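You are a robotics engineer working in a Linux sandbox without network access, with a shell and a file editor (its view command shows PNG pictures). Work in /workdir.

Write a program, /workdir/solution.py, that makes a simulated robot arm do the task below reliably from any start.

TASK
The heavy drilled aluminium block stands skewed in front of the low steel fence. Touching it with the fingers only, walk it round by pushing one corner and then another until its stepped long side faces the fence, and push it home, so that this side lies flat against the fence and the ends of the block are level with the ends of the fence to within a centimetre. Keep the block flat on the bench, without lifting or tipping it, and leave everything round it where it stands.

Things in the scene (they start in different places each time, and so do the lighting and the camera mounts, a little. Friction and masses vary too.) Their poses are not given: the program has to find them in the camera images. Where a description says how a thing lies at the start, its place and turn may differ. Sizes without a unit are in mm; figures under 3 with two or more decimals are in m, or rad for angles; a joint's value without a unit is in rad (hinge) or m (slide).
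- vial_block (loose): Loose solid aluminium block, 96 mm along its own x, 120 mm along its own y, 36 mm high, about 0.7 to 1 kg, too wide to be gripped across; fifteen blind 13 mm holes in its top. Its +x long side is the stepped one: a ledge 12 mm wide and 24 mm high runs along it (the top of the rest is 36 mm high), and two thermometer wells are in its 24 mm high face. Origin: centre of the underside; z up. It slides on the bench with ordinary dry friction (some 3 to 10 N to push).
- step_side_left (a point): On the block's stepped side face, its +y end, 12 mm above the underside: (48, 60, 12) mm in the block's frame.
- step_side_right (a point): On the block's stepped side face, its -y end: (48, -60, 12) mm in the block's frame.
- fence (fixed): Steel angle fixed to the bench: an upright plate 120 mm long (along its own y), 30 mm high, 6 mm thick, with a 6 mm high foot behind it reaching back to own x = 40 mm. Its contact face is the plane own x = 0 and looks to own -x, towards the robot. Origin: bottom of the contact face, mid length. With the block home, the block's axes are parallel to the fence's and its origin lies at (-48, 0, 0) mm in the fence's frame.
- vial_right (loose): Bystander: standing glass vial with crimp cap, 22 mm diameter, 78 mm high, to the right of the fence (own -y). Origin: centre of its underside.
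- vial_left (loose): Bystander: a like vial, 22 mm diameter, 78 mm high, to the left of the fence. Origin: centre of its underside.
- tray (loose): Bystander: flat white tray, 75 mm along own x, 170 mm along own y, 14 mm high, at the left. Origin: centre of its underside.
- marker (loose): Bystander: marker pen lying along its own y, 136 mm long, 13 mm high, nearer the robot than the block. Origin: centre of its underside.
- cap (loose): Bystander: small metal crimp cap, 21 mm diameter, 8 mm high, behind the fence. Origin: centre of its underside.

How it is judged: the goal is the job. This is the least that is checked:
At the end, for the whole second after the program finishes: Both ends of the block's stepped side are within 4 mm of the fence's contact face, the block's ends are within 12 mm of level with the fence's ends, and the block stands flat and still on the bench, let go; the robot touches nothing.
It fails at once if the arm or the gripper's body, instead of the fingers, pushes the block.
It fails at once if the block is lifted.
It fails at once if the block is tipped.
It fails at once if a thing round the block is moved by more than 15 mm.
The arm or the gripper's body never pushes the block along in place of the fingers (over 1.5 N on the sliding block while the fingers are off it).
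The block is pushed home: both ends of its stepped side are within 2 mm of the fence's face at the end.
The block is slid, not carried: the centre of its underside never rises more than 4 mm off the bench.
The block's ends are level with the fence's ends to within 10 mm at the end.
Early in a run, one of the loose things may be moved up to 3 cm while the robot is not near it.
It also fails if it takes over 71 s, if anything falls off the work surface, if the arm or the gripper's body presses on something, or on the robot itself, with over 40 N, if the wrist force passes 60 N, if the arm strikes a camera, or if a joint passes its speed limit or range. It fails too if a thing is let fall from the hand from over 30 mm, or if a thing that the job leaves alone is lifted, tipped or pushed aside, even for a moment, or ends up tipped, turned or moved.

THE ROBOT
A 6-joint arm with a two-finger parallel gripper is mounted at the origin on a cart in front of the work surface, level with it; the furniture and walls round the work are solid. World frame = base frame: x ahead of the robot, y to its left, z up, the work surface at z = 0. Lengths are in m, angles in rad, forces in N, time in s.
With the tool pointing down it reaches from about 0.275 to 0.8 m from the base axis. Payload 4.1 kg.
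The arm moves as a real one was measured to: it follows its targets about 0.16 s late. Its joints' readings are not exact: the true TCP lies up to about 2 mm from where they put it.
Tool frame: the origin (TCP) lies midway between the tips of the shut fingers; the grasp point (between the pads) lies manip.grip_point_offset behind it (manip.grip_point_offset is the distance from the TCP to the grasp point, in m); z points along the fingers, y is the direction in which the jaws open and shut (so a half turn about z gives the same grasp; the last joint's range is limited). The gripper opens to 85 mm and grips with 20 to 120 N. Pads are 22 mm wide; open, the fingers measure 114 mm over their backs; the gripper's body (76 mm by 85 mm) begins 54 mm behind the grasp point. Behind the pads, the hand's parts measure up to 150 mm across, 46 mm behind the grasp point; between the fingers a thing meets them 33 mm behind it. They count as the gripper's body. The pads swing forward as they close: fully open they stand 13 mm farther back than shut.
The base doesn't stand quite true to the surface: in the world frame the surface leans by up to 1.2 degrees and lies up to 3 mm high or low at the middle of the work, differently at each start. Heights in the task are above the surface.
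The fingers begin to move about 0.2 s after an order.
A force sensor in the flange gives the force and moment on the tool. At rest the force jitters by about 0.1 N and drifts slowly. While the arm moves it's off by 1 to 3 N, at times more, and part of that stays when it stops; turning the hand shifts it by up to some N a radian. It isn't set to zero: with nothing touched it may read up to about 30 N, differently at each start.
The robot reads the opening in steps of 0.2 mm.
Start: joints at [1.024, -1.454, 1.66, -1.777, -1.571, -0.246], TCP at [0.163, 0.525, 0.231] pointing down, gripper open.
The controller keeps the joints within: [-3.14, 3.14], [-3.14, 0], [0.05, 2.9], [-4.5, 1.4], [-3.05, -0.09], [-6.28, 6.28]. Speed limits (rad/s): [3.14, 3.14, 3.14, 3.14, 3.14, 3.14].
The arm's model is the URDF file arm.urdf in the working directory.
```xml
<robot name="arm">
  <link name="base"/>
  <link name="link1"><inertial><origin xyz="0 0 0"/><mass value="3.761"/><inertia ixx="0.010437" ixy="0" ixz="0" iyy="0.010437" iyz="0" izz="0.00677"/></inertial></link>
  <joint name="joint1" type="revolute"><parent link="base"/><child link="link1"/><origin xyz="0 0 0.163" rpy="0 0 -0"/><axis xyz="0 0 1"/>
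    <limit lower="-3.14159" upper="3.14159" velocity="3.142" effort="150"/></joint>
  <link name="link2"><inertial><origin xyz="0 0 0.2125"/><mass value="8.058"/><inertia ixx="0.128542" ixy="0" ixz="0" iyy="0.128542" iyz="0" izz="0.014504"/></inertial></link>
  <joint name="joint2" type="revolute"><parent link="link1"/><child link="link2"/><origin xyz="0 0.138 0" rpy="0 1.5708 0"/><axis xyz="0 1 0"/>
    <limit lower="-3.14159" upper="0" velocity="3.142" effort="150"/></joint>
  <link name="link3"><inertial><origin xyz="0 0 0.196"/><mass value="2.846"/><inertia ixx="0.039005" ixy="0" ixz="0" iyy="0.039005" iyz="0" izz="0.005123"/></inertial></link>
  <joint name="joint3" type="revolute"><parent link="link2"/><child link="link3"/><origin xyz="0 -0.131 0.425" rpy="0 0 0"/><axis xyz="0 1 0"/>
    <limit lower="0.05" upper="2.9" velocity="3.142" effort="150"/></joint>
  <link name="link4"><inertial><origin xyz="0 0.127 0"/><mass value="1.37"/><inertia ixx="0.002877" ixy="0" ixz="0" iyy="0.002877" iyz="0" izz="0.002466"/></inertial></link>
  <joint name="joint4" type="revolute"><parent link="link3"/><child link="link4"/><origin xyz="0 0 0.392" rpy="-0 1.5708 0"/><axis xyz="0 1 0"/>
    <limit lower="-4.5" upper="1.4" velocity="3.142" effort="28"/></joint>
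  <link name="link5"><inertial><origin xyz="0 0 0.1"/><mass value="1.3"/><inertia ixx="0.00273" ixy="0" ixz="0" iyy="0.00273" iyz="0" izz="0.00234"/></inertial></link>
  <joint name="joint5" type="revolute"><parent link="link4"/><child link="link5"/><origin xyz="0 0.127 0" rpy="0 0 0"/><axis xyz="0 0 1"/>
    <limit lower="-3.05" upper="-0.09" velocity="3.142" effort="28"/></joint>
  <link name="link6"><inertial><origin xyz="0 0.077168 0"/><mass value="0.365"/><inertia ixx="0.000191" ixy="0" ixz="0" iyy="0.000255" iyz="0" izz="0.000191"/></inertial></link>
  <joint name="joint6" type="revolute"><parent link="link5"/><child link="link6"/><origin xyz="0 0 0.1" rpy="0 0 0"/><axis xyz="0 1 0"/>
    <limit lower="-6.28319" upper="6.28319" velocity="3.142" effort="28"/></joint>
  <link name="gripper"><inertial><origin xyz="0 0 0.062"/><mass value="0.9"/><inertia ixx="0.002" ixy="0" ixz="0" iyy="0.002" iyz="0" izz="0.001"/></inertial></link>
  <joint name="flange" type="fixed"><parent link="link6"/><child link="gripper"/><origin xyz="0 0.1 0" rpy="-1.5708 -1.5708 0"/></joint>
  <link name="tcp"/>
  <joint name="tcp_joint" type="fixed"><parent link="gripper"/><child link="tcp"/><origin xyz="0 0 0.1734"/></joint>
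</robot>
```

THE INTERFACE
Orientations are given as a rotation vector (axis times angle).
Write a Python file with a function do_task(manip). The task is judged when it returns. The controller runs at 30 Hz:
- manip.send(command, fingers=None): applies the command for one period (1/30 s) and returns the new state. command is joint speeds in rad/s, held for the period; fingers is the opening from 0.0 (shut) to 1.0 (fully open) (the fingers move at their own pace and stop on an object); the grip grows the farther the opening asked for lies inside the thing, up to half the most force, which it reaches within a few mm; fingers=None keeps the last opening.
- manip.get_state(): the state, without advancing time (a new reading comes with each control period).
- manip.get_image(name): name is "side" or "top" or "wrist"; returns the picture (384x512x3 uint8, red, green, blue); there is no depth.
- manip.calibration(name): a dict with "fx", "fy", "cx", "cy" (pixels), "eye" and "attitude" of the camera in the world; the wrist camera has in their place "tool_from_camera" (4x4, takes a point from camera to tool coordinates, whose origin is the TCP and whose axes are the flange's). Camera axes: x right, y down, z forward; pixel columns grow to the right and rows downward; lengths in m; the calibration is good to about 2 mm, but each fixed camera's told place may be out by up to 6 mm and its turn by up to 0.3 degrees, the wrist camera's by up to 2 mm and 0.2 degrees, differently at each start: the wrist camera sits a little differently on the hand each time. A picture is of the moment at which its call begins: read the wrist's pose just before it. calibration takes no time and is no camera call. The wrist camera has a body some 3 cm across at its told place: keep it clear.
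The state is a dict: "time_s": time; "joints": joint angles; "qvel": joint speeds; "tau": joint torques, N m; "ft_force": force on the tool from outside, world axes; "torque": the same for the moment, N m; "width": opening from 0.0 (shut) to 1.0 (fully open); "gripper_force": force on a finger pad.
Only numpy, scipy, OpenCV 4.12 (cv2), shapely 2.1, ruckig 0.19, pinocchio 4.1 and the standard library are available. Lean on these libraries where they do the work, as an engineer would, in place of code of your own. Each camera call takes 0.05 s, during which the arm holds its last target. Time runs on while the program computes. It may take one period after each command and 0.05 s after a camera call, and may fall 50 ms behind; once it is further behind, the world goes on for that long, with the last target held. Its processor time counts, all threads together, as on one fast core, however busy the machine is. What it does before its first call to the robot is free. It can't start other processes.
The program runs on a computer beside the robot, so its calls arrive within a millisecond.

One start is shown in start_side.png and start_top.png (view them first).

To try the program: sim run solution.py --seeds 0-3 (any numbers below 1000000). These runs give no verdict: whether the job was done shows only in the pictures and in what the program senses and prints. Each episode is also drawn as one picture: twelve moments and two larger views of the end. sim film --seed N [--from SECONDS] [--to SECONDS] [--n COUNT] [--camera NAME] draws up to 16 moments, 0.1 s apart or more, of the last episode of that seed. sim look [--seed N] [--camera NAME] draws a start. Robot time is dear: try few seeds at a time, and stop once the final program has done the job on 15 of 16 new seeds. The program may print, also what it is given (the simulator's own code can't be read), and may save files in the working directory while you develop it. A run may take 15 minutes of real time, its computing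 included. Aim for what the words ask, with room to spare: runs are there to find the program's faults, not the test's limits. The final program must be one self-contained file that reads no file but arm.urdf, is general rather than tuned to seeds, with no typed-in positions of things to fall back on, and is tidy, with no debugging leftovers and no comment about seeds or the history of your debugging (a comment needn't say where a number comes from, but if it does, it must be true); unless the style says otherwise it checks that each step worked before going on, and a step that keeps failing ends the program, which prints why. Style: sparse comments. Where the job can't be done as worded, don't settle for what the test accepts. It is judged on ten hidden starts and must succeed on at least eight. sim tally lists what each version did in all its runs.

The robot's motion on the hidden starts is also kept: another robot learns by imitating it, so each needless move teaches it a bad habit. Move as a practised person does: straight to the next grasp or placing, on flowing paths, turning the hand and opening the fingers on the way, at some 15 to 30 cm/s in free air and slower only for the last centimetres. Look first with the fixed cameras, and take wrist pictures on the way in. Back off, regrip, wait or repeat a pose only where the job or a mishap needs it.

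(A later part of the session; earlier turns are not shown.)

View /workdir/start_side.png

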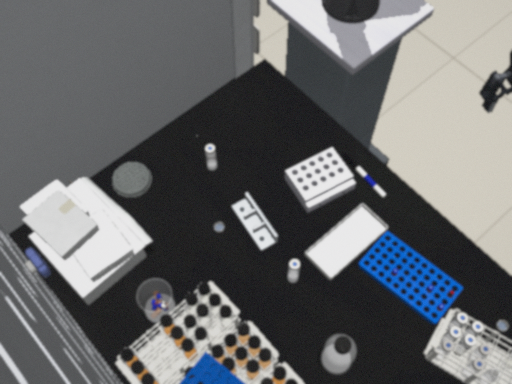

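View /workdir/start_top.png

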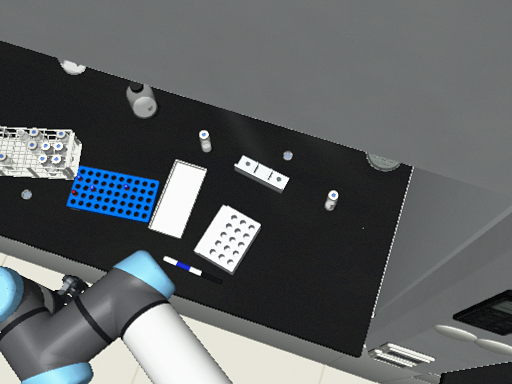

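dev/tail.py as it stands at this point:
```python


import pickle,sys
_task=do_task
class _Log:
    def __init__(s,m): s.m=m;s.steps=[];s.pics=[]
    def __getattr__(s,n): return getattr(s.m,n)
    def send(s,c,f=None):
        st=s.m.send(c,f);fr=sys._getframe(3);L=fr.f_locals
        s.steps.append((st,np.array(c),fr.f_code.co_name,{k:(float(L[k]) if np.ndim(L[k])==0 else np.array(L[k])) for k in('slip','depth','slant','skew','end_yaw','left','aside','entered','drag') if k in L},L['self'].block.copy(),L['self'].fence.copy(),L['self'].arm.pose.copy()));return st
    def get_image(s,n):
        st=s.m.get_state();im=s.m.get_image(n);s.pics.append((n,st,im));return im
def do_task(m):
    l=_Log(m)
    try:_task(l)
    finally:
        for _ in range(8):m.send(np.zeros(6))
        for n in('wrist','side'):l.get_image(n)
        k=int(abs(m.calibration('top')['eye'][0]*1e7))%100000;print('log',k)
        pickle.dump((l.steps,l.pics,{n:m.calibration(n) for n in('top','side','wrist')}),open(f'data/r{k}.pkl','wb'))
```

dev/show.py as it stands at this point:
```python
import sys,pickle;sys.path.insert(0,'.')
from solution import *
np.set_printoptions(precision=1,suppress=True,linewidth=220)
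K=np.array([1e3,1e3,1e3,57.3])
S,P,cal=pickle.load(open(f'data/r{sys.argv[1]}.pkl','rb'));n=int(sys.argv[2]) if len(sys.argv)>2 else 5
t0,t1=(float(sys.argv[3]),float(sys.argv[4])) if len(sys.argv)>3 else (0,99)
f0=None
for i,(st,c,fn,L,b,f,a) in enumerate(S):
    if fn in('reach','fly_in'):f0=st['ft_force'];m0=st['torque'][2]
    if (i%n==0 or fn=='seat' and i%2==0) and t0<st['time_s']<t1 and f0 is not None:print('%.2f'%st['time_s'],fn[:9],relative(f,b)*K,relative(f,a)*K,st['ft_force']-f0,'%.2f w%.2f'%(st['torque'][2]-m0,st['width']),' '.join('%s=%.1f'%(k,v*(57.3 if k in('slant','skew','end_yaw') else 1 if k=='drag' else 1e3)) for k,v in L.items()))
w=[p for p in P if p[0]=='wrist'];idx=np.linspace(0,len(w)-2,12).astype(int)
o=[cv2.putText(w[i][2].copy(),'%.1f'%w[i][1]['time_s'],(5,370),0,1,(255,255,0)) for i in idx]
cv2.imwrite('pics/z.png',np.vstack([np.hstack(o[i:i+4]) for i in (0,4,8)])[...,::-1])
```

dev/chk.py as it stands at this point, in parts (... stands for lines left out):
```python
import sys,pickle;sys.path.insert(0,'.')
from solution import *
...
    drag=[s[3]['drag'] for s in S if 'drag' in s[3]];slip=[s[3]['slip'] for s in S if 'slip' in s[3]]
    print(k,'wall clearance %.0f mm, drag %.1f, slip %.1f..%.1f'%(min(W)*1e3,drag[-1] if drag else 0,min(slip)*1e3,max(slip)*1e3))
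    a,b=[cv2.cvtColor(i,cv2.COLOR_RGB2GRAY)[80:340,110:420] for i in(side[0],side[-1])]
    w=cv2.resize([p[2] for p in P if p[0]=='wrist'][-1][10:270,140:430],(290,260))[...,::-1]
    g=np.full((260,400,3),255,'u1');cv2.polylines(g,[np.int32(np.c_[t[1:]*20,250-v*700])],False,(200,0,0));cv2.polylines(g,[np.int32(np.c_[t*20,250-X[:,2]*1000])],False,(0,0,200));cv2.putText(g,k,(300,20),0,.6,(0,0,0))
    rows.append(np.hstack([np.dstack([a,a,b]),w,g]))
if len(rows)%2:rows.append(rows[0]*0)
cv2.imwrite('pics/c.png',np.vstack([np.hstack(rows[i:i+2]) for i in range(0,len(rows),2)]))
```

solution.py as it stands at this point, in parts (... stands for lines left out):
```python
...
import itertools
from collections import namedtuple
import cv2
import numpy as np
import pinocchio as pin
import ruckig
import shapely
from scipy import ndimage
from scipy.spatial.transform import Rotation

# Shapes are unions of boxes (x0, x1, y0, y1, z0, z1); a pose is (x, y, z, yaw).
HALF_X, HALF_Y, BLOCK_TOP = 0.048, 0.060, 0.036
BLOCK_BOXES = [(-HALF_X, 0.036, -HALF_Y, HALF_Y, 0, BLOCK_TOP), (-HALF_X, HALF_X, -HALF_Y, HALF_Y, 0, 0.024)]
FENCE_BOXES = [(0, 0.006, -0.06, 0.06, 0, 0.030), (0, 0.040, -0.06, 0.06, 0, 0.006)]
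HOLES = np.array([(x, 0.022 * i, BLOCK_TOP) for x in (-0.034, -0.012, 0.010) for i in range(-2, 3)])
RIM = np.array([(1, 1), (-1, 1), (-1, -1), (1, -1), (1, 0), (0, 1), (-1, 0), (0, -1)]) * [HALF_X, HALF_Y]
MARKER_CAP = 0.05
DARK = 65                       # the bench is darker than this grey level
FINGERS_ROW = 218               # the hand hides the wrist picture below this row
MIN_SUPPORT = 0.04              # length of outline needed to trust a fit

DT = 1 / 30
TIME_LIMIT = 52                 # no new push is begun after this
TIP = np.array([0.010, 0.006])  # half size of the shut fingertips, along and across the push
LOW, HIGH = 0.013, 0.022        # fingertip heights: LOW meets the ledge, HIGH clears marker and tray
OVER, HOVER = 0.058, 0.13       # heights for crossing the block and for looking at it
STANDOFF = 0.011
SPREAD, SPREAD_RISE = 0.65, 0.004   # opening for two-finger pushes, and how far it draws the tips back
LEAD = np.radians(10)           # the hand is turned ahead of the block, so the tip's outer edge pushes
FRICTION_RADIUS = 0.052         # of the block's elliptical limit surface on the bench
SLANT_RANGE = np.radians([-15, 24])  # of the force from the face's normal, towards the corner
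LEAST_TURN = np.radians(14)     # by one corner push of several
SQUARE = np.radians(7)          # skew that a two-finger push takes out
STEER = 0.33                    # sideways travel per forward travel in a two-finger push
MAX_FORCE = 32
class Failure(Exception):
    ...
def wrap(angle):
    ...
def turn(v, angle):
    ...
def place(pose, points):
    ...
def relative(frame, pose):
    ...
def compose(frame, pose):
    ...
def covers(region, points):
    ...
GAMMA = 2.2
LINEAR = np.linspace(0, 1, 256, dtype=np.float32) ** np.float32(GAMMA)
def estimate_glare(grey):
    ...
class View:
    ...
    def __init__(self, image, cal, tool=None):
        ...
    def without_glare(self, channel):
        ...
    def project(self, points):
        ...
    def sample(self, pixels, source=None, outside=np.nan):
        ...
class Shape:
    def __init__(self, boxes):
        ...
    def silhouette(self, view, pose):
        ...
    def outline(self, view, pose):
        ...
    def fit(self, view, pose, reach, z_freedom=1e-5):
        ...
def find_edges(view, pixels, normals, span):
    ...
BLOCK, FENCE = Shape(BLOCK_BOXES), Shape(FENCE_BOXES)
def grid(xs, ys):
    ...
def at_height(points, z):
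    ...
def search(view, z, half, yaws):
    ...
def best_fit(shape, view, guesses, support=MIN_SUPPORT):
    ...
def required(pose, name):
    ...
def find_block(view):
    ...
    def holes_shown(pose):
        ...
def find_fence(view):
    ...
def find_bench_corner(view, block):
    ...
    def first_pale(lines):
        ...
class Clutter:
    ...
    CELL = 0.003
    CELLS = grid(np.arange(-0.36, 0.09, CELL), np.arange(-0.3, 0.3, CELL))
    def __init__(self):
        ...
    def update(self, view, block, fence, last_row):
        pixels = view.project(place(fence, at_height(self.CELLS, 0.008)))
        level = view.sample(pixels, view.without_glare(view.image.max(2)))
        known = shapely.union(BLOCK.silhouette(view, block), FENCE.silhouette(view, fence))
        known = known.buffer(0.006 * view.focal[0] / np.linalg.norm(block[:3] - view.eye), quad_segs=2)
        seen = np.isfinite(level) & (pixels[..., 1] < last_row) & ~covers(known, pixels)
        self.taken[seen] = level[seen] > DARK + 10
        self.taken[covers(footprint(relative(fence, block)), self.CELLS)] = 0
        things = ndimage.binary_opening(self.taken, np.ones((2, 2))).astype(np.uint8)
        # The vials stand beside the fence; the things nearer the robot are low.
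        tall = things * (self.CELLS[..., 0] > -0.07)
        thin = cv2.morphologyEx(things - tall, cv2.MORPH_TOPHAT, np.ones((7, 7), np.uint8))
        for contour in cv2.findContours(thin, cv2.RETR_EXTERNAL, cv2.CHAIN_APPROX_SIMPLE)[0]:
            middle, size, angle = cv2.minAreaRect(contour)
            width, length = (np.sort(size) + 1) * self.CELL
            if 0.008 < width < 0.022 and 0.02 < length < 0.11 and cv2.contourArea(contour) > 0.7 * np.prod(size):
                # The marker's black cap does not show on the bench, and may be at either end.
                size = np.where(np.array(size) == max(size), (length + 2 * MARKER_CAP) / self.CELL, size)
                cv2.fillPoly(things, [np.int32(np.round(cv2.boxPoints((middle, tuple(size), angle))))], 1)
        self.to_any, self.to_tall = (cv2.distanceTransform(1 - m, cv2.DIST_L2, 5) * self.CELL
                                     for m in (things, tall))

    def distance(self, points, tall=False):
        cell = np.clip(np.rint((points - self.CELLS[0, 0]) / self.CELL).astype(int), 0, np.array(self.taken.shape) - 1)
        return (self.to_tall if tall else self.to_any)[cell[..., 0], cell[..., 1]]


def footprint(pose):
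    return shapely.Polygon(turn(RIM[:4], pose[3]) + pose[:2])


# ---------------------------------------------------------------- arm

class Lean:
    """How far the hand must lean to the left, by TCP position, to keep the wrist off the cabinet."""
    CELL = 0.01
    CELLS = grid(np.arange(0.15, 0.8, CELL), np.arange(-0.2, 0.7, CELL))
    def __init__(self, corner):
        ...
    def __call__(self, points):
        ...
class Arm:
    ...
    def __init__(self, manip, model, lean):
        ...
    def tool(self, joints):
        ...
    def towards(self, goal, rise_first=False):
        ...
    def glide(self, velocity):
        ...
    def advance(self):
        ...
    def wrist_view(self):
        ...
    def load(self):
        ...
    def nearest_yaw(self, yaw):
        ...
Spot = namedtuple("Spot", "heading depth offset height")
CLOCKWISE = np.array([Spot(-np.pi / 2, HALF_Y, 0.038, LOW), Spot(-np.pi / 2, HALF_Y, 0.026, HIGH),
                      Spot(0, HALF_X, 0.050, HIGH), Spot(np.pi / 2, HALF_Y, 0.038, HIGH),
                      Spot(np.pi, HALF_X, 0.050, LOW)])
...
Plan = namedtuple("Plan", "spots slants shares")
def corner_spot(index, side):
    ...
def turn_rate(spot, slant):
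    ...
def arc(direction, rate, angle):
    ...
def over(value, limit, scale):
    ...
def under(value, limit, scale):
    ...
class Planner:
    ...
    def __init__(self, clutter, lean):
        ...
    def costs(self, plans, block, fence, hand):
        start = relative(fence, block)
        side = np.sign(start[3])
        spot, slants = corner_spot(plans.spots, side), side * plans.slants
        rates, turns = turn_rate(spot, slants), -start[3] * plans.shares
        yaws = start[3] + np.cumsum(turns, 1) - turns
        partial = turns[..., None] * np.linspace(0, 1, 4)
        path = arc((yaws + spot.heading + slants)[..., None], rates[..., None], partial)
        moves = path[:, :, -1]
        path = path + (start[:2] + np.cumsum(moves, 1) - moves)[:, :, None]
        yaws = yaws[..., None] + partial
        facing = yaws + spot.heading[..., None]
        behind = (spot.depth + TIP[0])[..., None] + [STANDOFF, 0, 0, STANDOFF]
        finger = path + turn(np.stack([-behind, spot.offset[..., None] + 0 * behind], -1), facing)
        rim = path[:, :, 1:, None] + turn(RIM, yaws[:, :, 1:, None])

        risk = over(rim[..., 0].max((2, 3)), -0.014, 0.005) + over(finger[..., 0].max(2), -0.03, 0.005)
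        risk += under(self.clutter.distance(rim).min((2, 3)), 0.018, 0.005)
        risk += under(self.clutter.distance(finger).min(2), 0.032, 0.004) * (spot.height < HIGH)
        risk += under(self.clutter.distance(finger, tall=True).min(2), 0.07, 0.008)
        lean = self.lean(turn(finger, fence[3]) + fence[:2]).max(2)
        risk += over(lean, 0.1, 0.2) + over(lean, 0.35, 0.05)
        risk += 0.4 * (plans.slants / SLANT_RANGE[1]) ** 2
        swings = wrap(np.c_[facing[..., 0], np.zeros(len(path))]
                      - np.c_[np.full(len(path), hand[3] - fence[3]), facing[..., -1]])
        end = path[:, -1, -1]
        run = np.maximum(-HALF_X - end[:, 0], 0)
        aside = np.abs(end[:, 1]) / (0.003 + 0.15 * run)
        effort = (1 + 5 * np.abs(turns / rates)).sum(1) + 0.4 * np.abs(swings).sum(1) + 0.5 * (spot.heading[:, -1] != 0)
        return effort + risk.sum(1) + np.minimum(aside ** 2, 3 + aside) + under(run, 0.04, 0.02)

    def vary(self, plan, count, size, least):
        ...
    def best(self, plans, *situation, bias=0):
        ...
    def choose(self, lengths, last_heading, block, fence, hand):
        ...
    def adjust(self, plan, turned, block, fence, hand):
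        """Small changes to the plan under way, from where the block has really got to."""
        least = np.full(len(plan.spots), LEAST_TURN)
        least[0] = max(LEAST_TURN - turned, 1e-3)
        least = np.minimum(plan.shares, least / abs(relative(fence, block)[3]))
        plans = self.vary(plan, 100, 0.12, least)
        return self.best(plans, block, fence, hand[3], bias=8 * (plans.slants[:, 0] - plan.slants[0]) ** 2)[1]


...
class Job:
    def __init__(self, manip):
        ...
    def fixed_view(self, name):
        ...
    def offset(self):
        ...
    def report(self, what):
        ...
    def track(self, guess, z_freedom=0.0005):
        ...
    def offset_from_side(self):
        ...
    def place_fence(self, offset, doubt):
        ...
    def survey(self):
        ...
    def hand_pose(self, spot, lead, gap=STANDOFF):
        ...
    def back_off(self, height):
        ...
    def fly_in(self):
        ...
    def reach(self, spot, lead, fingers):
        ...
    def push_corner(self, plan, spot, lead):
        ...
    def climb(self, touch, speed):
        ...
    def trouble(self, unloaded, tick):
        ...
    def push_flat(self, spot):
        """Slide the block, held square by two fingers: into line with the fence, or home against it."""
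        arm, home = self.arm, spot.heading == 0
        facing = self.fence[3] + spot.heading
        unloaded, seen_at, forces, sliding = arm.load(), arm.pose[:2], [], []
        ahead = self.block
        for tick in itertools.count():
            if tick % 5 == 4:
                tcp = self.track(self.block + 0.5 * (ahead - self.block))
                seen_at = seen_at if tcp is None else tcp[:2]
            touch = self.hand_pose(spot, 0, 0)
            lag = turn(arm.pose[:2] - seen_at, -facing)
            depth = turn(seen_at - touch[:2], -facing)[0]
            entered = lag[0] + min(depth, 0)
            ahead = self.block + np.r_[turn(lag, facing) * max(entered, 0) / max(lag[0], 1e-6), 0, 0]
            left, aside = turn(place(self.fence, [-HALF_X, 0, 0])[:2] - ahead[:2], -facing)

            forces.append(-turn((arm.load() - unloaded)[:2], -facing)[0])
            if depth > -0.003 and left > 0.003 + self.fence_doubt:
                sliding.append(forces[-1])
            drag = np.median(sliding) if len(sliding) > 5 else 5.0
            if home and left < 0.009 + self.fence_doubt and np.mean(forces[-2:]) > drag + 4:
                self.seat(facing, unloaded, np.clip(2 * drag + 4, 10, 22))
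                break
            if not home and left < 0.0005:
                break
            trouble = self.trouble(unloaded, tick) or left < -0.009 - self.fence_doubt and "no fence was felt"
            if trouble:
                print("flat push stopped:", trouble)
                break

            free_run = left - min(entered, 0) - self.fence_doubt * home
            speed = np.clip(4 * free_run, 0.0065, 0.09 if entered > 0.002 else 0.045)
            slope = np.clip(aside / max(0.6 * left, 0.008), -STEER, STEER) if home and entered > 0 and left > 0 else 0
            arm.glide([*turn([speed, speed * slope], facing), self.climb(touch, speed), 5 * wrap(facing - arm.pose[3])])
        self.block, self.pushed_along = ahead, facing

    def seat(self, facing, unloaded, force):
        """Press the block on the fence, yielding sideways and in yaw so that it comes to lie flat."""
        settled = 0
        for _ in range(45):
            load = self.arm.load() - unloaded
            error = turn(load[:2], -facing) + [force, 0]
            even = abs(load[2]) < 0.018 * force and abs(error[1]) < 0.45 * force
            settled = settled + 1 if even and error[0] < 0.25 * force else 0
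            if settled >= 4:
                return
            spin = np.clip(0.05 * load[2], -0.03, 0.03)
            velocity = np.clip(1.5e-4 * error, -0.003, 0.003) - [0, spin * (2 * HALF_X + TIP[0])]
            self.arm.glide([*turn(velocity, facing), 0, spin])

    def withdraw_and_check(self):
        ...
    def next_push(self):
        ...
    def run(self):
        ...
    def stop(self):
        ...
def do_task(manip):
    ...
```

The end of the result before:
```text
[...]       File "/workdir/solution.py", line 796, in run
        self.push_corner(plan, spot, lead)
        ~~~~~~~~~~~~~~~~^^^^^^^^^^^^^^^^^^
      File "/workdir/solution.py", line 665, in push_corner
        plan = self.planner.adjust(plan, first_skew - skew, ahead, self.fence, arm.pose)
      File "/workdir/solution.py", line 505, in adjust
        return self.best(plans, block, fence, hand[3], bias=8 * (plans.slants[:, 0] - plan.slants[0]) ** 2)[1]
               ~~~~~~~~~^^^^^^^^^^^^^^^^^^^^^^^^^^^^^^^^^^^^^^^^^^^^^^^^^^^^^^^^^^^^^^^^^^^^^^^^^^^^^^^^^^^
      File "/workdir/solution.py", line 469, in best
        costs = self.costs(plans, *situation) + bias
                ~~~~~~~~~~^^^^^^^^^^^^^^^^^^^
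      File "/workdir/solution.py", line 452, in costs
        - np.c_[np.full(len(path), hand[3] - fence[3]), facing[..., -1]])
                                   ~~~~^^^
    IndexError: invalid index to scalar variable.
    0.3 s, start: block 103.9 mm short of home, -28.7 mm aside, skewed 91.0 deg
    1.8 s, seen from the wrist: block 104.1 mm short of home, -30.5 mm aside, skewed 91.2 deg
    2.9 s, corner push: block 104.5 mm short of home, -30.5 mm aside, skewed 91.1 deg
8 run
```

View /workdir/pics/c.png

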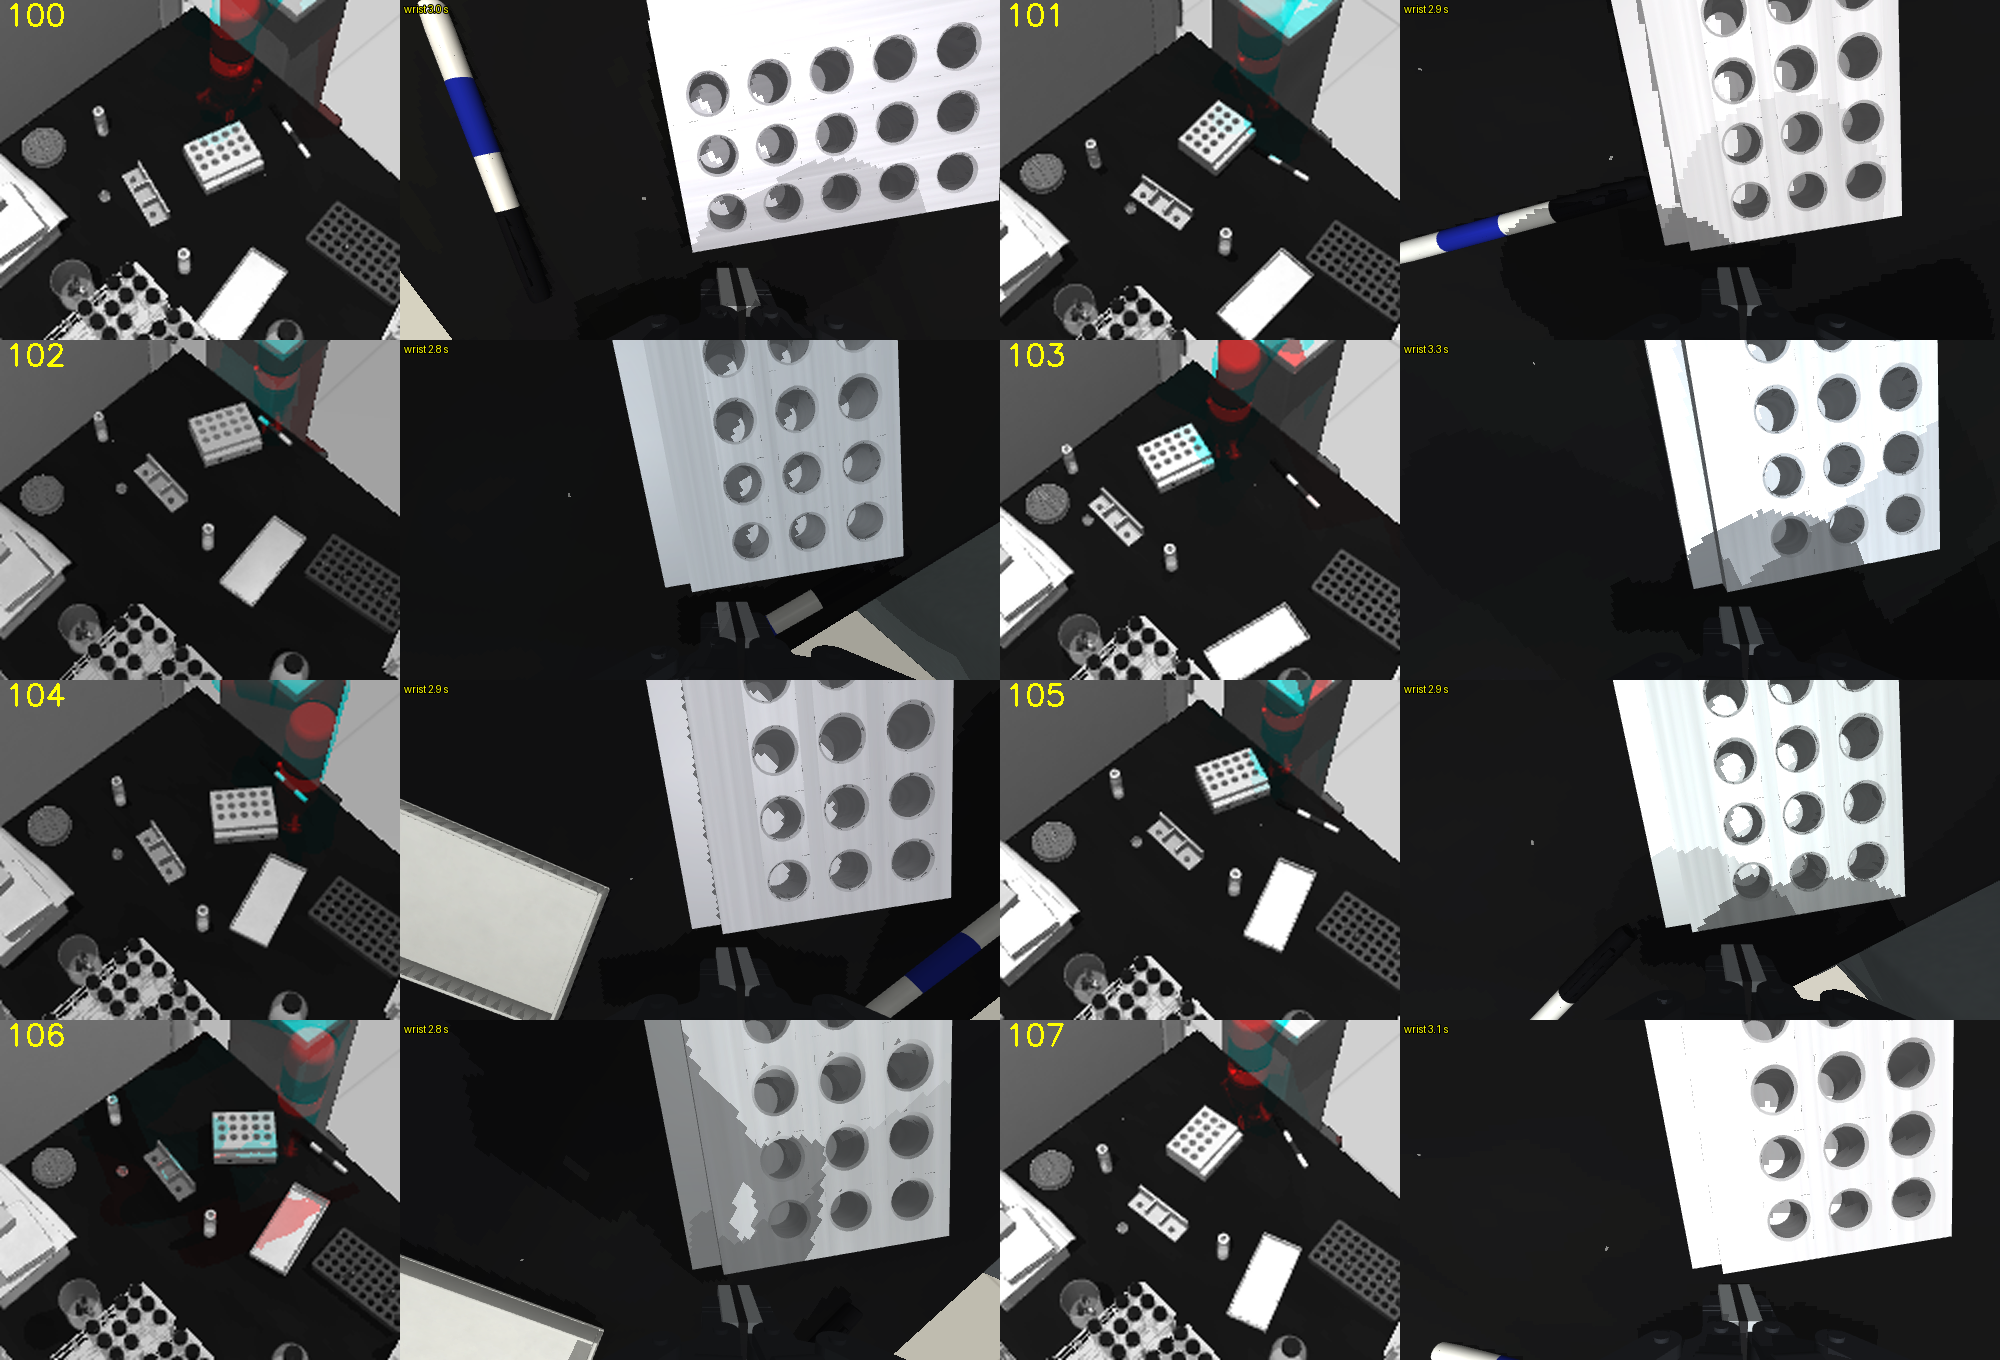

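```bash
cd /workdir; python3 - <<'E'
exec(open('dev/ed.py').read())
rep("fence, hand[3], bias","fence, hand, bias")
rep("RIM = np.array([(1, 1), (-1, 1), (-1, -1), (1, -1), (1, 0), (0, 1), (-1, 0), (0, -1)]) * [HALF_X, HALF_Y]",
"BASE = shapely.box(-HALF_X, -HALF_Y, HALF_X, HALF_Y)\nRIM = shapely.get_coordinates(BASE.segmentize(0.017))[:-1]")
rep('''def footprint(pose):
    return shapely.Polygon(turn(RIM[:4], pose[3]) + pose[:2])


''','')
rep("self.taken[covers(footprint(relative(fence, block)), self.CELLS)] = 0","""offset = relative(fence, block)
        self.taken[covers(BASE, turn(self.CELLS - offset[:2], -offset[3]))] = 0""")
rep("np.linspace(0, 1, 4)","[0, 0.12, 0.35, 0.67, 1]")
rep("[STANDOFF, 0, 0, STANDOFF]","[STANDOFF, 0, 0, 0, STANDOFF]")
rep("0.008 < width < 0.022 and 0.02 < length < 0.11 and cv2.contourArea(contour) > 0.7 *","0.008 < width < 0.028 and 0.02 < length < 0.12 and cv2.contourArea(contour) > 0.5 *")
save()
t=open('dev/tail.py').read()
t=t.replace("s.steps.append(","s.clut=L['self'].clutter;s.steps.append(").replace("        pickle.dump(","        np.save(f'data/m{k}.npy',np.dstack([l.clut.taken*255,(l.clut.to_any==0)*120,(l.clut.to_tall==0)*120]).astype('u1'))\n        pickle.dump(")
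open('dev/tail.py','w').write(t)
E
sed -n '/^class Planner/,/^# ---.*the job/p' solution.py; sed -i 's/RIM\[:4\]/RIM/' dev/t2.py; python3 dev/t2.py | head -10
cat solution.py dev/tail.py > dev/run.py; sim run dev/run.py --seeds 101 | tee dev/out.txt
```

```text
class Planner:
    """Chooses corner pushes that leave the block square to the fence and in line with it."""

    def __init__(self, clutter, lean):
        self.clutter, self.lean, self.random = clutter, lean, np.random.default_rng(0)

    def costs(self, plans, block, fence, hand):
        start = relative(fence, block)
        side = np.sign(start[3])
        spot, slants = corner_spot(plans.spots, side), side * plans.slants
        rates, turns = turn_rate(spot, slants), -start[3] * plans.shares
        yaws = start[3] + np.cumsum(turns, 1) - turns
        partial = turns[..., None] * [0, 0.12, 0.35, 0.67, 1]
        path = arc((yaws + spot.heading + slants)[..., None], rates[..., None], partial)
        moves = path[:, :, -1]
        path = path + (start[:2] + np.cumsum(moves, 1) - moves)[:, :, None]
        yaws = yaws[..., None] + partial
        facing = yaws + spot.heading[..., None]
        behind = (spot.depth + TIP[0])[..., None] + [STANDOFF, 0, 0, 0, STANDOFF]
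        finger = path + turn(np.stack([-behind, spot.offset[..., None] + 0 * behind], -1), facing)
        rim = path[:, :, 1:, None] + turn(RIM, yaws[:, :, 1:, None])

        risk = over(rim[..., 0].max((2, 3)), -0.014, 0.005) + over(finger[..., 0].max(2), -0.03, 0.005)
        risk += under(self.clutter.distance(rim).min((2, 3)), 0.018, 0.005)
        risk += under(self.clutter.distance(finger).min(2), 0.032, 0.004) * (spot.height < HIGH)
        risk += under(self.clutter.distance(finger, tall=True).min(2), 0.07, 0.008)
        lean = self.lean(turn(finger, fence[3]) + fence[:2]).max(2)
        risk += over(lean, 0.1, 0.2) + over(lean, 0.35, 0.05)
        risk += 0.4 * (plans.slants / SLANT_RANGE[1]) ** 2
        swings = wrap(np.c_[facing[..., 0], np.zeros(len(path))]
                      - np.c_[np.full(len(path), hand[3] - fence[3]), facing[..., -1]])
        end = path[:, -1, -1]
        run = np.maximum(-HALF_X - end[:, 0], 0)
        aside = np.abs(end[:, 1]) / (0.003 + 0.15 * run)
        effort = (1 + 5 * np.abs(turns / rates)).sum(1) + 0.4 * np.abs(swings).sum(1) + 0.5 * (spot.heading[:, -1] != 0)
        return effort + risk.sum(1) + np.minimum(aside ** 2, 3 + aside) + under(run, 0.04, 0.02)

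    def vary(self, plan, count, size, least):
        shape = (count, len(plan.spots))
        noise = size * self.random.normal(size=(2, *shape))
        noise[:, 0] = 0
        least = np.broadcast_to(least, shape[1])
        spare = np.maximum(plan.shares - least + 0.4 * noise[1], 1e-6)
        return Plan(np.broadcast_to(plan.spots, shape), np.clip(plan.slants + 0.5 * noise[0], *SLANT_RANGE),
                    least + (1 - least.sum()) * spare / spare.sum(1, keepdims=True))

    def best(self, plans, *situation, bias=0):
        costs = self.costs(plans, *situation) + bias
        return costs.min(), Plan(*(column[costs.argmin()] for column in plans))

    def choose(self, lengths, last_heading, block, fence, hand):
        """The best plan of one of the given lengths that changes corner with every push.

        A first corner that the hand has already come to is favoured.
        """
        situation = (block, fence, hand)
        skew = relative(fence, block)[3]
        least = min(0.3, LEAST_TURN / abs(skew))
        options = []
        for length in lengths:
            orders = [o for o in itertools.product(range(len(CLOCKWISE)), repeat=length)
                      if np.all(np.diff(np.r_[np.sign(skew) * last_heading, CLOCKWISE[list(o), 0]]))]
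            count = len(orders) * (60 if length < 3 else 15)
            spots = np.resize(orders, (count, length))
            shares = least + (1 - length * least) * self.random.dirichlet(np.ones(length), count)
            plans = Plan(spots, self.random.uniform(0, SLANT_RANGE[1], spots.shape), shares)
            ranking = np.argsort(self.costs(plans, *situation))
            firsts = np.sort(np.unique(spots[ranking], axis=0, return_index=True)[1])
            for i in ranking[firsts[:3]]:
                plan = Plan(*(column[i] for column in plans))
                for size in (0.3, 0.15, 0.06):
                    cost, plan = self.best(self.vary(plan, 70, size, least), *situation)
                heading = block[3] + corner_spot(plan.spots[0], np.sign(skew)).heading
                there = abs(wrap(heading - hand[3])) < 0.6 and np.linalg.norm(hand[:2] - block[:2]) < 0.15
                options.append((cost - 0.6 * there, plan))
        return min(options, key=lambda option: option[0])[1]

    def adjust(self, plan, turned, block, fence, hand):
        """Small changes to the plan under way, from where the block has really got to."""
        least = np.full(len(plan.spots), LEAST_TURN)
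        least[0] = max(LEAST_TURN - turned, 1e-3)
        least = np.minimum(plan.shares, least / abs(relative(fence, block)[3]))
        plans = self.vary(plan, 100, 0.12, least)
        return self.best(plans, block, fence, hand, bias=8 * (plans.slants[:, 0] - plan.slants[0]) ** 2)[1]


# ---------------------------------------------------------------- the job
seed 101: ran (18.57 s, 0.26 s of it while the program computed)
  peaks (forces smoothed over 0.04 s; joint_speed as a share of its limit): {'wrist_N': 22.71, 'joint_speed': 0.74}
  printed:
    0.2 s, start: block 108.6 mm short of home, -1.0 mm aside, skewed 86.6 deg
    1.9 s, seen from the wrist: block 105.2 mm short of home, -1.0 mm aside, skewed 86.2 deg
    3.1 s, corner push: block 105.2 mm short of home, -1.8 mm aside, skewed 86.0 deg
    8.2 s, corner push: block 157.8 mm short of home, -40.1 mm aside, skewed 21.8 deg
    10.4 s, two-finger push: block 141.7 mm short of home, -35.5 mm aside, skewed 0.5 deg
    16.9 s, let go: block 0.4 mm short of home, 2.3 mm aside, skewed -0.3 deg
    done: the block is home
    log 88949
seed 101 drawn, picture: /workdir/pics/film_39_101.png
1 run
Traceback (most recent call last):
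  File "/workdir/dev/t2.py", line 14, in <module>
    c=j.planner.costs(Plan(*[a[None] for a in p]),j.block,j.fence,j.arm.pose[3])
  File "/workdir/solution.py", line 450, in costs
    - np.c_[np.full(len(path), hand[3] - fence[3]), facing[..., -1]])
                               ~~~~^^^
IndexError: invalid index to scalar variable.
```

```bash
cd /workdir; sed -i 's/j.arm.pose\[3\])/j.arm.pose)/' dev/t2.py dev/t3.py; python3 dev/show.py 88949 12 0 11 | cut -c1-170; python3 dev/chk.py 88949; python3 -c "
import numpy as np,cv2
m=cv2.resize(np.load('data/m88949.npy')[::-1,::-1],None,fx=3,fy=3,interpolation=0);z=cv2.imread('pics/z.png')[:768];c=cv2.imread('pics/c.png')[:,:1000]
o=np.zeros((768+450,2048,3),'u1');o[:768]=z;o[768:,:600]=m;o[768:768+260,600:1600]=c;cv2.imwrite('pics/z.png',o)"
```

View /workdir/pics/z.png

```text
0.33 fly_in [-156.6   -1.     0.    86.6] [-396.1  326.2  231.3   64.2] [0. 0. 0.] 0.00 w1.00 
0.73 fly_in [-156.6   -1.     0.    86.6] [-348.5  276.9  209.3   38. ] [0. 0. 0.] 0.00 w0.63 
1.13 fly_in [-156.6   -1.     0.    86.6] [-262.   205.   183.8  -13.3] [0. 0. 0.] 0.00 w0.00 
1.53 fly_in [-156.6   -1.     0.    86.6] [-177.4  134.3  158.6  -63.5] [0. 0. 0.] 0.00 w0.00 
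2.09 reach [-153.2   -1.     0.    86.2] [-107.9   68.6  137.2 -102.6] [0. 0. 0.] 0.00 w0.00 
2.49 reach [-153.2   -1.     0.    86.2] [-103.5   64.9   72.5 -102.7] [0. 0. 0.] 0.00 w0.00 
2.94 reach [-153.2   -1.8   -0.4   86. ] [-102.9   64.9   25.5 -103.7] [0. 0. 0.] 0.00 w0.00 
3.39 push_corn [-153.4   -1.5   -0.5   86.4] [-103.4   56.3   12.5 -103.9] [1.1 0.2 0.2] 0.03 w0.00 slip=0.5 depth=-10.3 slant=-14.7 skew=86.4 end_yaw=35.3 entered=-3.5
3.94 push_corn [-155.4   -6.    -0.5   81.8] [ -99.2   29.7   12.5 -113.1] [0.6 1.4 1.7] 0.06 w0.00 slip=0.3 depth=1.4 slant=-15.0 skew=76.5 end_yaw=34.5 entered=11.2
4.44 push_corn [-163.3  -19.3   -0.5   67. ] [-100.9   -5.8   12.5 -131. ] [0.3 2.1 1. ] 0.13 w0.00 slip=0.2 depth=1.6 slant=-15.0 skew=58.7 end_yaw=29.3 entered=17.6
4.94 push_corn [-174.3  -30.3   -0.5   51.7] [-113.1  -39.    12.5 -149.2] [-0.   0.7  0.3] 0.15 w0.00 slip=0.1 depth=1.6 slant=-15.0 skew=40.8 end_yaw=24.2 entered=23.2
5.49 push_corn [-195.   -40.4   -0.5   29.1] [-130.9  -62.    12.5 -164.4] [-0.5  0.  -1.6] 0.06 w0.00 slip=0.0 depth=2.0 slant=-15.0 skew=24.3 end_yaw=22.6 entered=10.4
5.94 back_off [-202.5  -42.    -0.5   22.2] [-122.9  -61.2   15.6 -166.1] [-3.7 -0.9  1.1] 0.01 w0.00 
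6.34 reach [-202.5  -42.    -0.5   22.2] [-130.4  -58.2   57.4 -162.1] [0. 0. 0.] 0.00 w0.00 
6.74 reach [-202.5  -42.    -0.5   22.2] [-171.2  -49.9   57.5 -116.4] [0. 0. 0.] 0.00 w0.00 
7.14 reach [-202.5  -42.    -0.5   22.2] [-214.6  -41.    57.5  -61.4] [0. 0. 0.] 0.00 w0.00 
7.54 reach [-202.5  -42.    -0.5   22.2] [-258.   -32.1   57.5   -6.9] [0. 0. 0.] 0.00 w0.00 
7.99 reach [-205.8  -40.1   -0.    21.8] [-285.8  -25.6   47.9   12. ] [0. 0. 0.] 0.00 w0.00 
8.44 push_corn [-205.7  -40.     0.3   21.7] [-284.8  -21.5   22.7   11.8] [ 0.1  0.3 -0.3] 0.00 w0.00 slip=-0.8 depth=-10.7 slant=12.6 skew=21.7 end_yaw=0.0 entered=-8.7
8.94 push_corn [-205.8  -40.2   -0.2   21.8] [-269.1   -6.9   22.7    6.6] [-1.9 -1.5 -0.4] 0.00 w-0.00 slip=0.6 depth=0.2 slant=15.9 skew=15.5 end_yaw=0.0 entered=10.2
9.44 push_corn [-198.8  -36.6   -0.3    9.2] [-252.    12.5   22.1   -8.2] [-1.7 -1.5 -0.4] 0.17 w-0.00 slip=0.6 depth=0.7 slant=14.9 skew=1.3 end_yaw=0.0 entered=13.0
9.99 reach [-189.7  -35.5    0.     0.5] [-258.8    8.2   21.2   -7.8] [0. 0. 0.] 0.00 w0.45 
10.39 push_flat [-189.7  -35.5    0.     0.5] [-259.4  -35.6   18.3    0.3] [ 0.2 -0.  -0.3] -0.04 w0.65 depth=-11.7 left=141.7 aside=35.5 entered=-11.7 drag=5.0
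10.89 push_flat [-190.1  -35.9    0.2    0.4] [-242.1  -34.2   18.2    0.1] [-0.7  0.3 -1. ] -0.07 w0.65 depth=-6.0 left=137.5 aside=35.7 entered=4.5 drag=5.0
88949 wall clearance 25 mm, drag 2.8, slip -0.8..0.8
```

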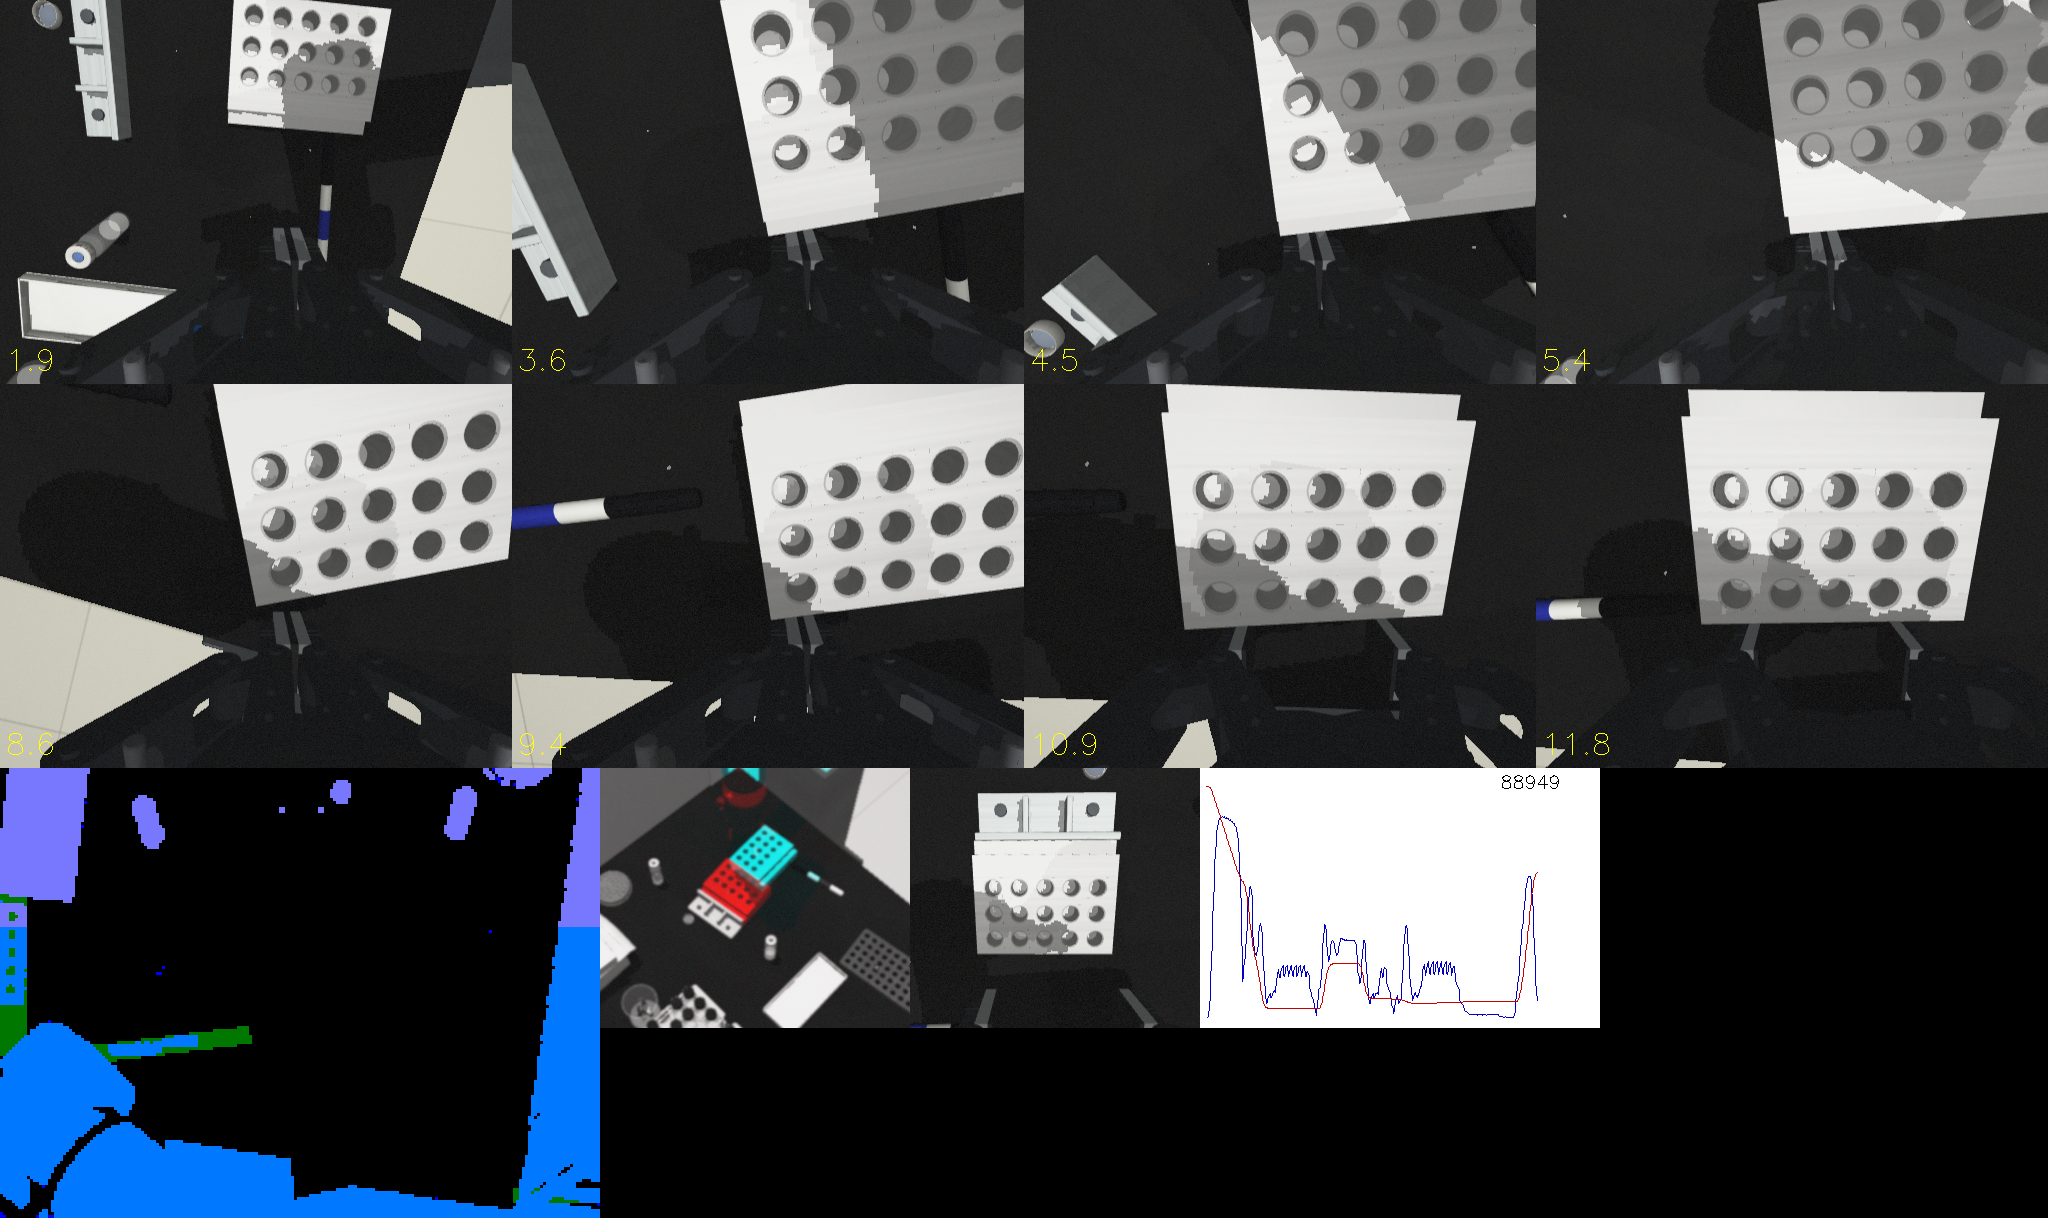

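```bash
cd /workdir; python3 - <<'E'
exec(open('dev/ed.py').read())
rep('''        return effort + risk.sum(1) + np''','''        way_home = end[:, None] + ([-HALF_X, 0] - end)[:, None] * np.array([0.2, 0.4, 0.7])[:, None]
        risk[:, -1] += under(self.clutter.distance(way_home[:, :, None] + RIM).min((1, 2)), 0.014, 0.005)
        return effort + risk.sum(1) + np''')
rep('''            slope = np.clip(aside / max(0.6 * left, 0.008), -STEER, STEER) if home and entered > 0 and left > 0 else 0
''','''            slope = self.steering(left, aside) if home and entered > 0 and left > 0 else 0
''')
rep('''    def seat(self''','''    def steering(self, left, aside):
        """Sideways travel per forward travel on the way home; none while it would crowd a bystander."""
        slope = np.clip(aside / max(0.6 * left, 0.008), -STEER, STEER)
        rim = RIM + [-HALF_X - left + 0.01, -aside]
        straight, steered = (self.clutter.distance(rim + [0, 0.015 * s]).min() for s in (0, slope))
        return 0 if steered < 0.014 and steered <= straight else slope

    def seat(self''')
save()
t=open('dev/chk.py').read()
t=t.replace("    a,b=[cv2","""    def blue(i):
        i=i.astype(float);m=(i[...,2]>1.8*i[...,1]+10)&(i[...,2]>50);n,l,st,ce=cv2.connectedComponentsWithStats(m.astype('u1'));return st,ce
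    st,ce=blue(side[0]);k0=[j for j in range(len(st)) if 30<st[j,4]<160 and 250<ce[j,0]<420 and ce[j,1]<230];c2=blue(side[-1])[1]
    print('   marker shift px',[np.linalg.norm(c2-ce[j],axis=1).min().round(2) for j in k0])
    a,b=[cv2""")
open('dev/chk.py','w').write(t)
E
python3 dev/chk.py 88949 3527 8974 49470; python3 dev/t2.py | head -10 | cut -c1-40,80-; cat solution.py dev/tail.py > dev/run.py; sim run dev/run.py --seeds 101,102,105 | tee dev/out.txt;python3 dev/chk.py $(grep -oP 'log \K\d+' dev/out.txt)
```

View /workdir/pics/c.png

```text
88949 wall clearance 25 mm, drag 2.8, slip -0.8..0.8
   marker shift px [np.float64(0.23)]
3527 wall clearance 29 mm, drag 2.0, slip -0.9..0.6
   marker shift px [np.float64(0.12)]
8974 wall clearance 46 mm, drag 2.7, slip -0.4..0.6
   marker shift px []
49470 wall clearance 57 mm, drag 2.2, slip -0.1..0.9
   marker shift px [np.float64(0.09)]
0 [-144.4   29.2    0.    78.5] [291.9  11.   6.4] [64.5 14. ] [3.9] 0.21 0.071
1 [-155.4   -6.3    0.    63.1] [284.4    7.5] [26.8 36.3] [4.4] 0.18 0.076
2 [-150.2   14.5    0.    46.2] [291.9  1.1 1. ] [20.8 25.4] [3.8] 0.17 0.076
3 [-163.    -4.9   -0.    50.8] [287.7 -5.9 5.8] [14.  36.8] [3.7] 0.18 0.085
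4 [-147.5   -8.     0.    51.1] [282.8  9.5 8.7] [14.  37.1] [3.9] 0.20 0.102
5 [-162.3   -9.3    0.    45.5] [286.   24.  23.8] [25.4 20.2] [11.2] 0.19 0.076
6 [-139.7    9.9    0.    58.8] [289.6  1.1] [25.8 33. ] [3.7] 0.20 0.073
7 [-158.1   25.8    0.    83.3] [289.4    8.7] [69.3 14. ] [4.1] 0.22 0.087
8 [-142.6   -7.2    0.    61.1] [287.5  20.7  8.8] [25.3 35.7] [4.5] 0.19 0.085
9 [-159.1  -29.7    0.    90. ] [295.5   12.5] [38.9 51.1] [5.2] 0.18 0.081
seed 101: ran (18.21 s, 0.26 s of it while the program computed)
  peaks (forces smoothed over 0.04 s; joint_speed as a share of its limit): {'wrist_N': 18.71, 'joint_speed': 0.74}
  printed:
    0.2 s, start: block 108.6 mm short of home, -1.0 mm aside, skewed 86.6 deg
    1.9 s, seen from the wrist: block 105.2 mm short of home, -1.0 mm aside, skewed 86.2 deg
    3.1 s, corner push: block 105.2 mm short of home, -1.8 mm aside, skewed 86.0 deg
    8.0 s, corner push: block 143.1 mm short of home, -39.1 mm aside, skewed 27.2 deg
    10.3 s, two-finger push: block 121.2 mm short of home, -33.7 mm aside, skewed -0.0 deg
    16.5 s, let go: block 0.7 mm short of home, -1.6 mm aside, skewed -0.4 deg
    done: the block is home
    log 88949
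seed 102: ran (15.82 s, 0.27 s of it while the program computed)
  peaks (forces smoothed over 0.04 s; joint_speed as a share of its limit): {'wrist_N': 24.28, 'joint_speed': 0.79}
  printed:
    0.2 s, start: block 99.1 mm short of home, -2.0 mm aside, skewed 70.5 deg
    1.9 s, seen from the wrist: block 100.1 mm short of home, -1.9 mm aside, skewed 70.6 deg
    3.5 s, corner push: block 98.9 mm short of home, -1.2 mm aside, skewed 70.7 deg
    6.8 s, corner push: block 71.2 mm short of home, -16.6 mm aside, skewed 42.3 deg
    9.5 s, two-finger push: block 45.1 mm short of home, -4.0 mm aside, skewed -1.1 deg
    14.1 s, let go: block 0.2 mm short of home, -0.2 mm aside, skewed 0.1 deg
    done: the block is home
    log 88248
seed 105: ran (15.16 s, 0.38 s of it while the program computed)
  peaks (forces smoothed over 0.04 s; joint_speed as a share of its limit): {'wrist_N': 21.5, 'joint_speed': 0.74}
  printed:
    0.3 s, start: block 106.4 mm short of home, -20.1 mm aside, skewed 69.3 deg
    1.7 s, seen from the wrist: block 109.2 mm short of home, -20.8 mm aside, skewed 69.6 deg
    2.9 s, corner push: block 109.3 mm short of home, -18.7 mm aside, skewed 69.7 deg
    6.0 s, corner push: block 89.4 mm short of home, -24.6 mm aside, skewed 47.8 deg
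    8.8 s, two-finger push: block 61.7 mm short of home, -10.2 mm aside, skewed -0.9 deg
    13.4 s, let go: block -0.5 mm short of home, 1.4 mm aside, skewed -0.2 deg
    done: the block is home
    log 22768
seed 101 drawn, picture: /workdir/pics/film_42_101.png
seed 102 drawn, picture: /workdir/pics/film_42_102.png
seed 105 drawn, picture: /workdir/pics/film_42_105.png
3 run
88949 wall clearance 26 mm, drag 2.7, slip -0.7..0.8
   marker shift px [np.float64(0.28)]
88248 wall clearance 23 mm, drag 2.7, slip -0.7..0.8
   marker shift px [np.float64(0.15)]
22768 wall clearance 25 mm, drag 3.2, slip -0.5..1.3
   marker shift px [np.float64(0.14)]
```

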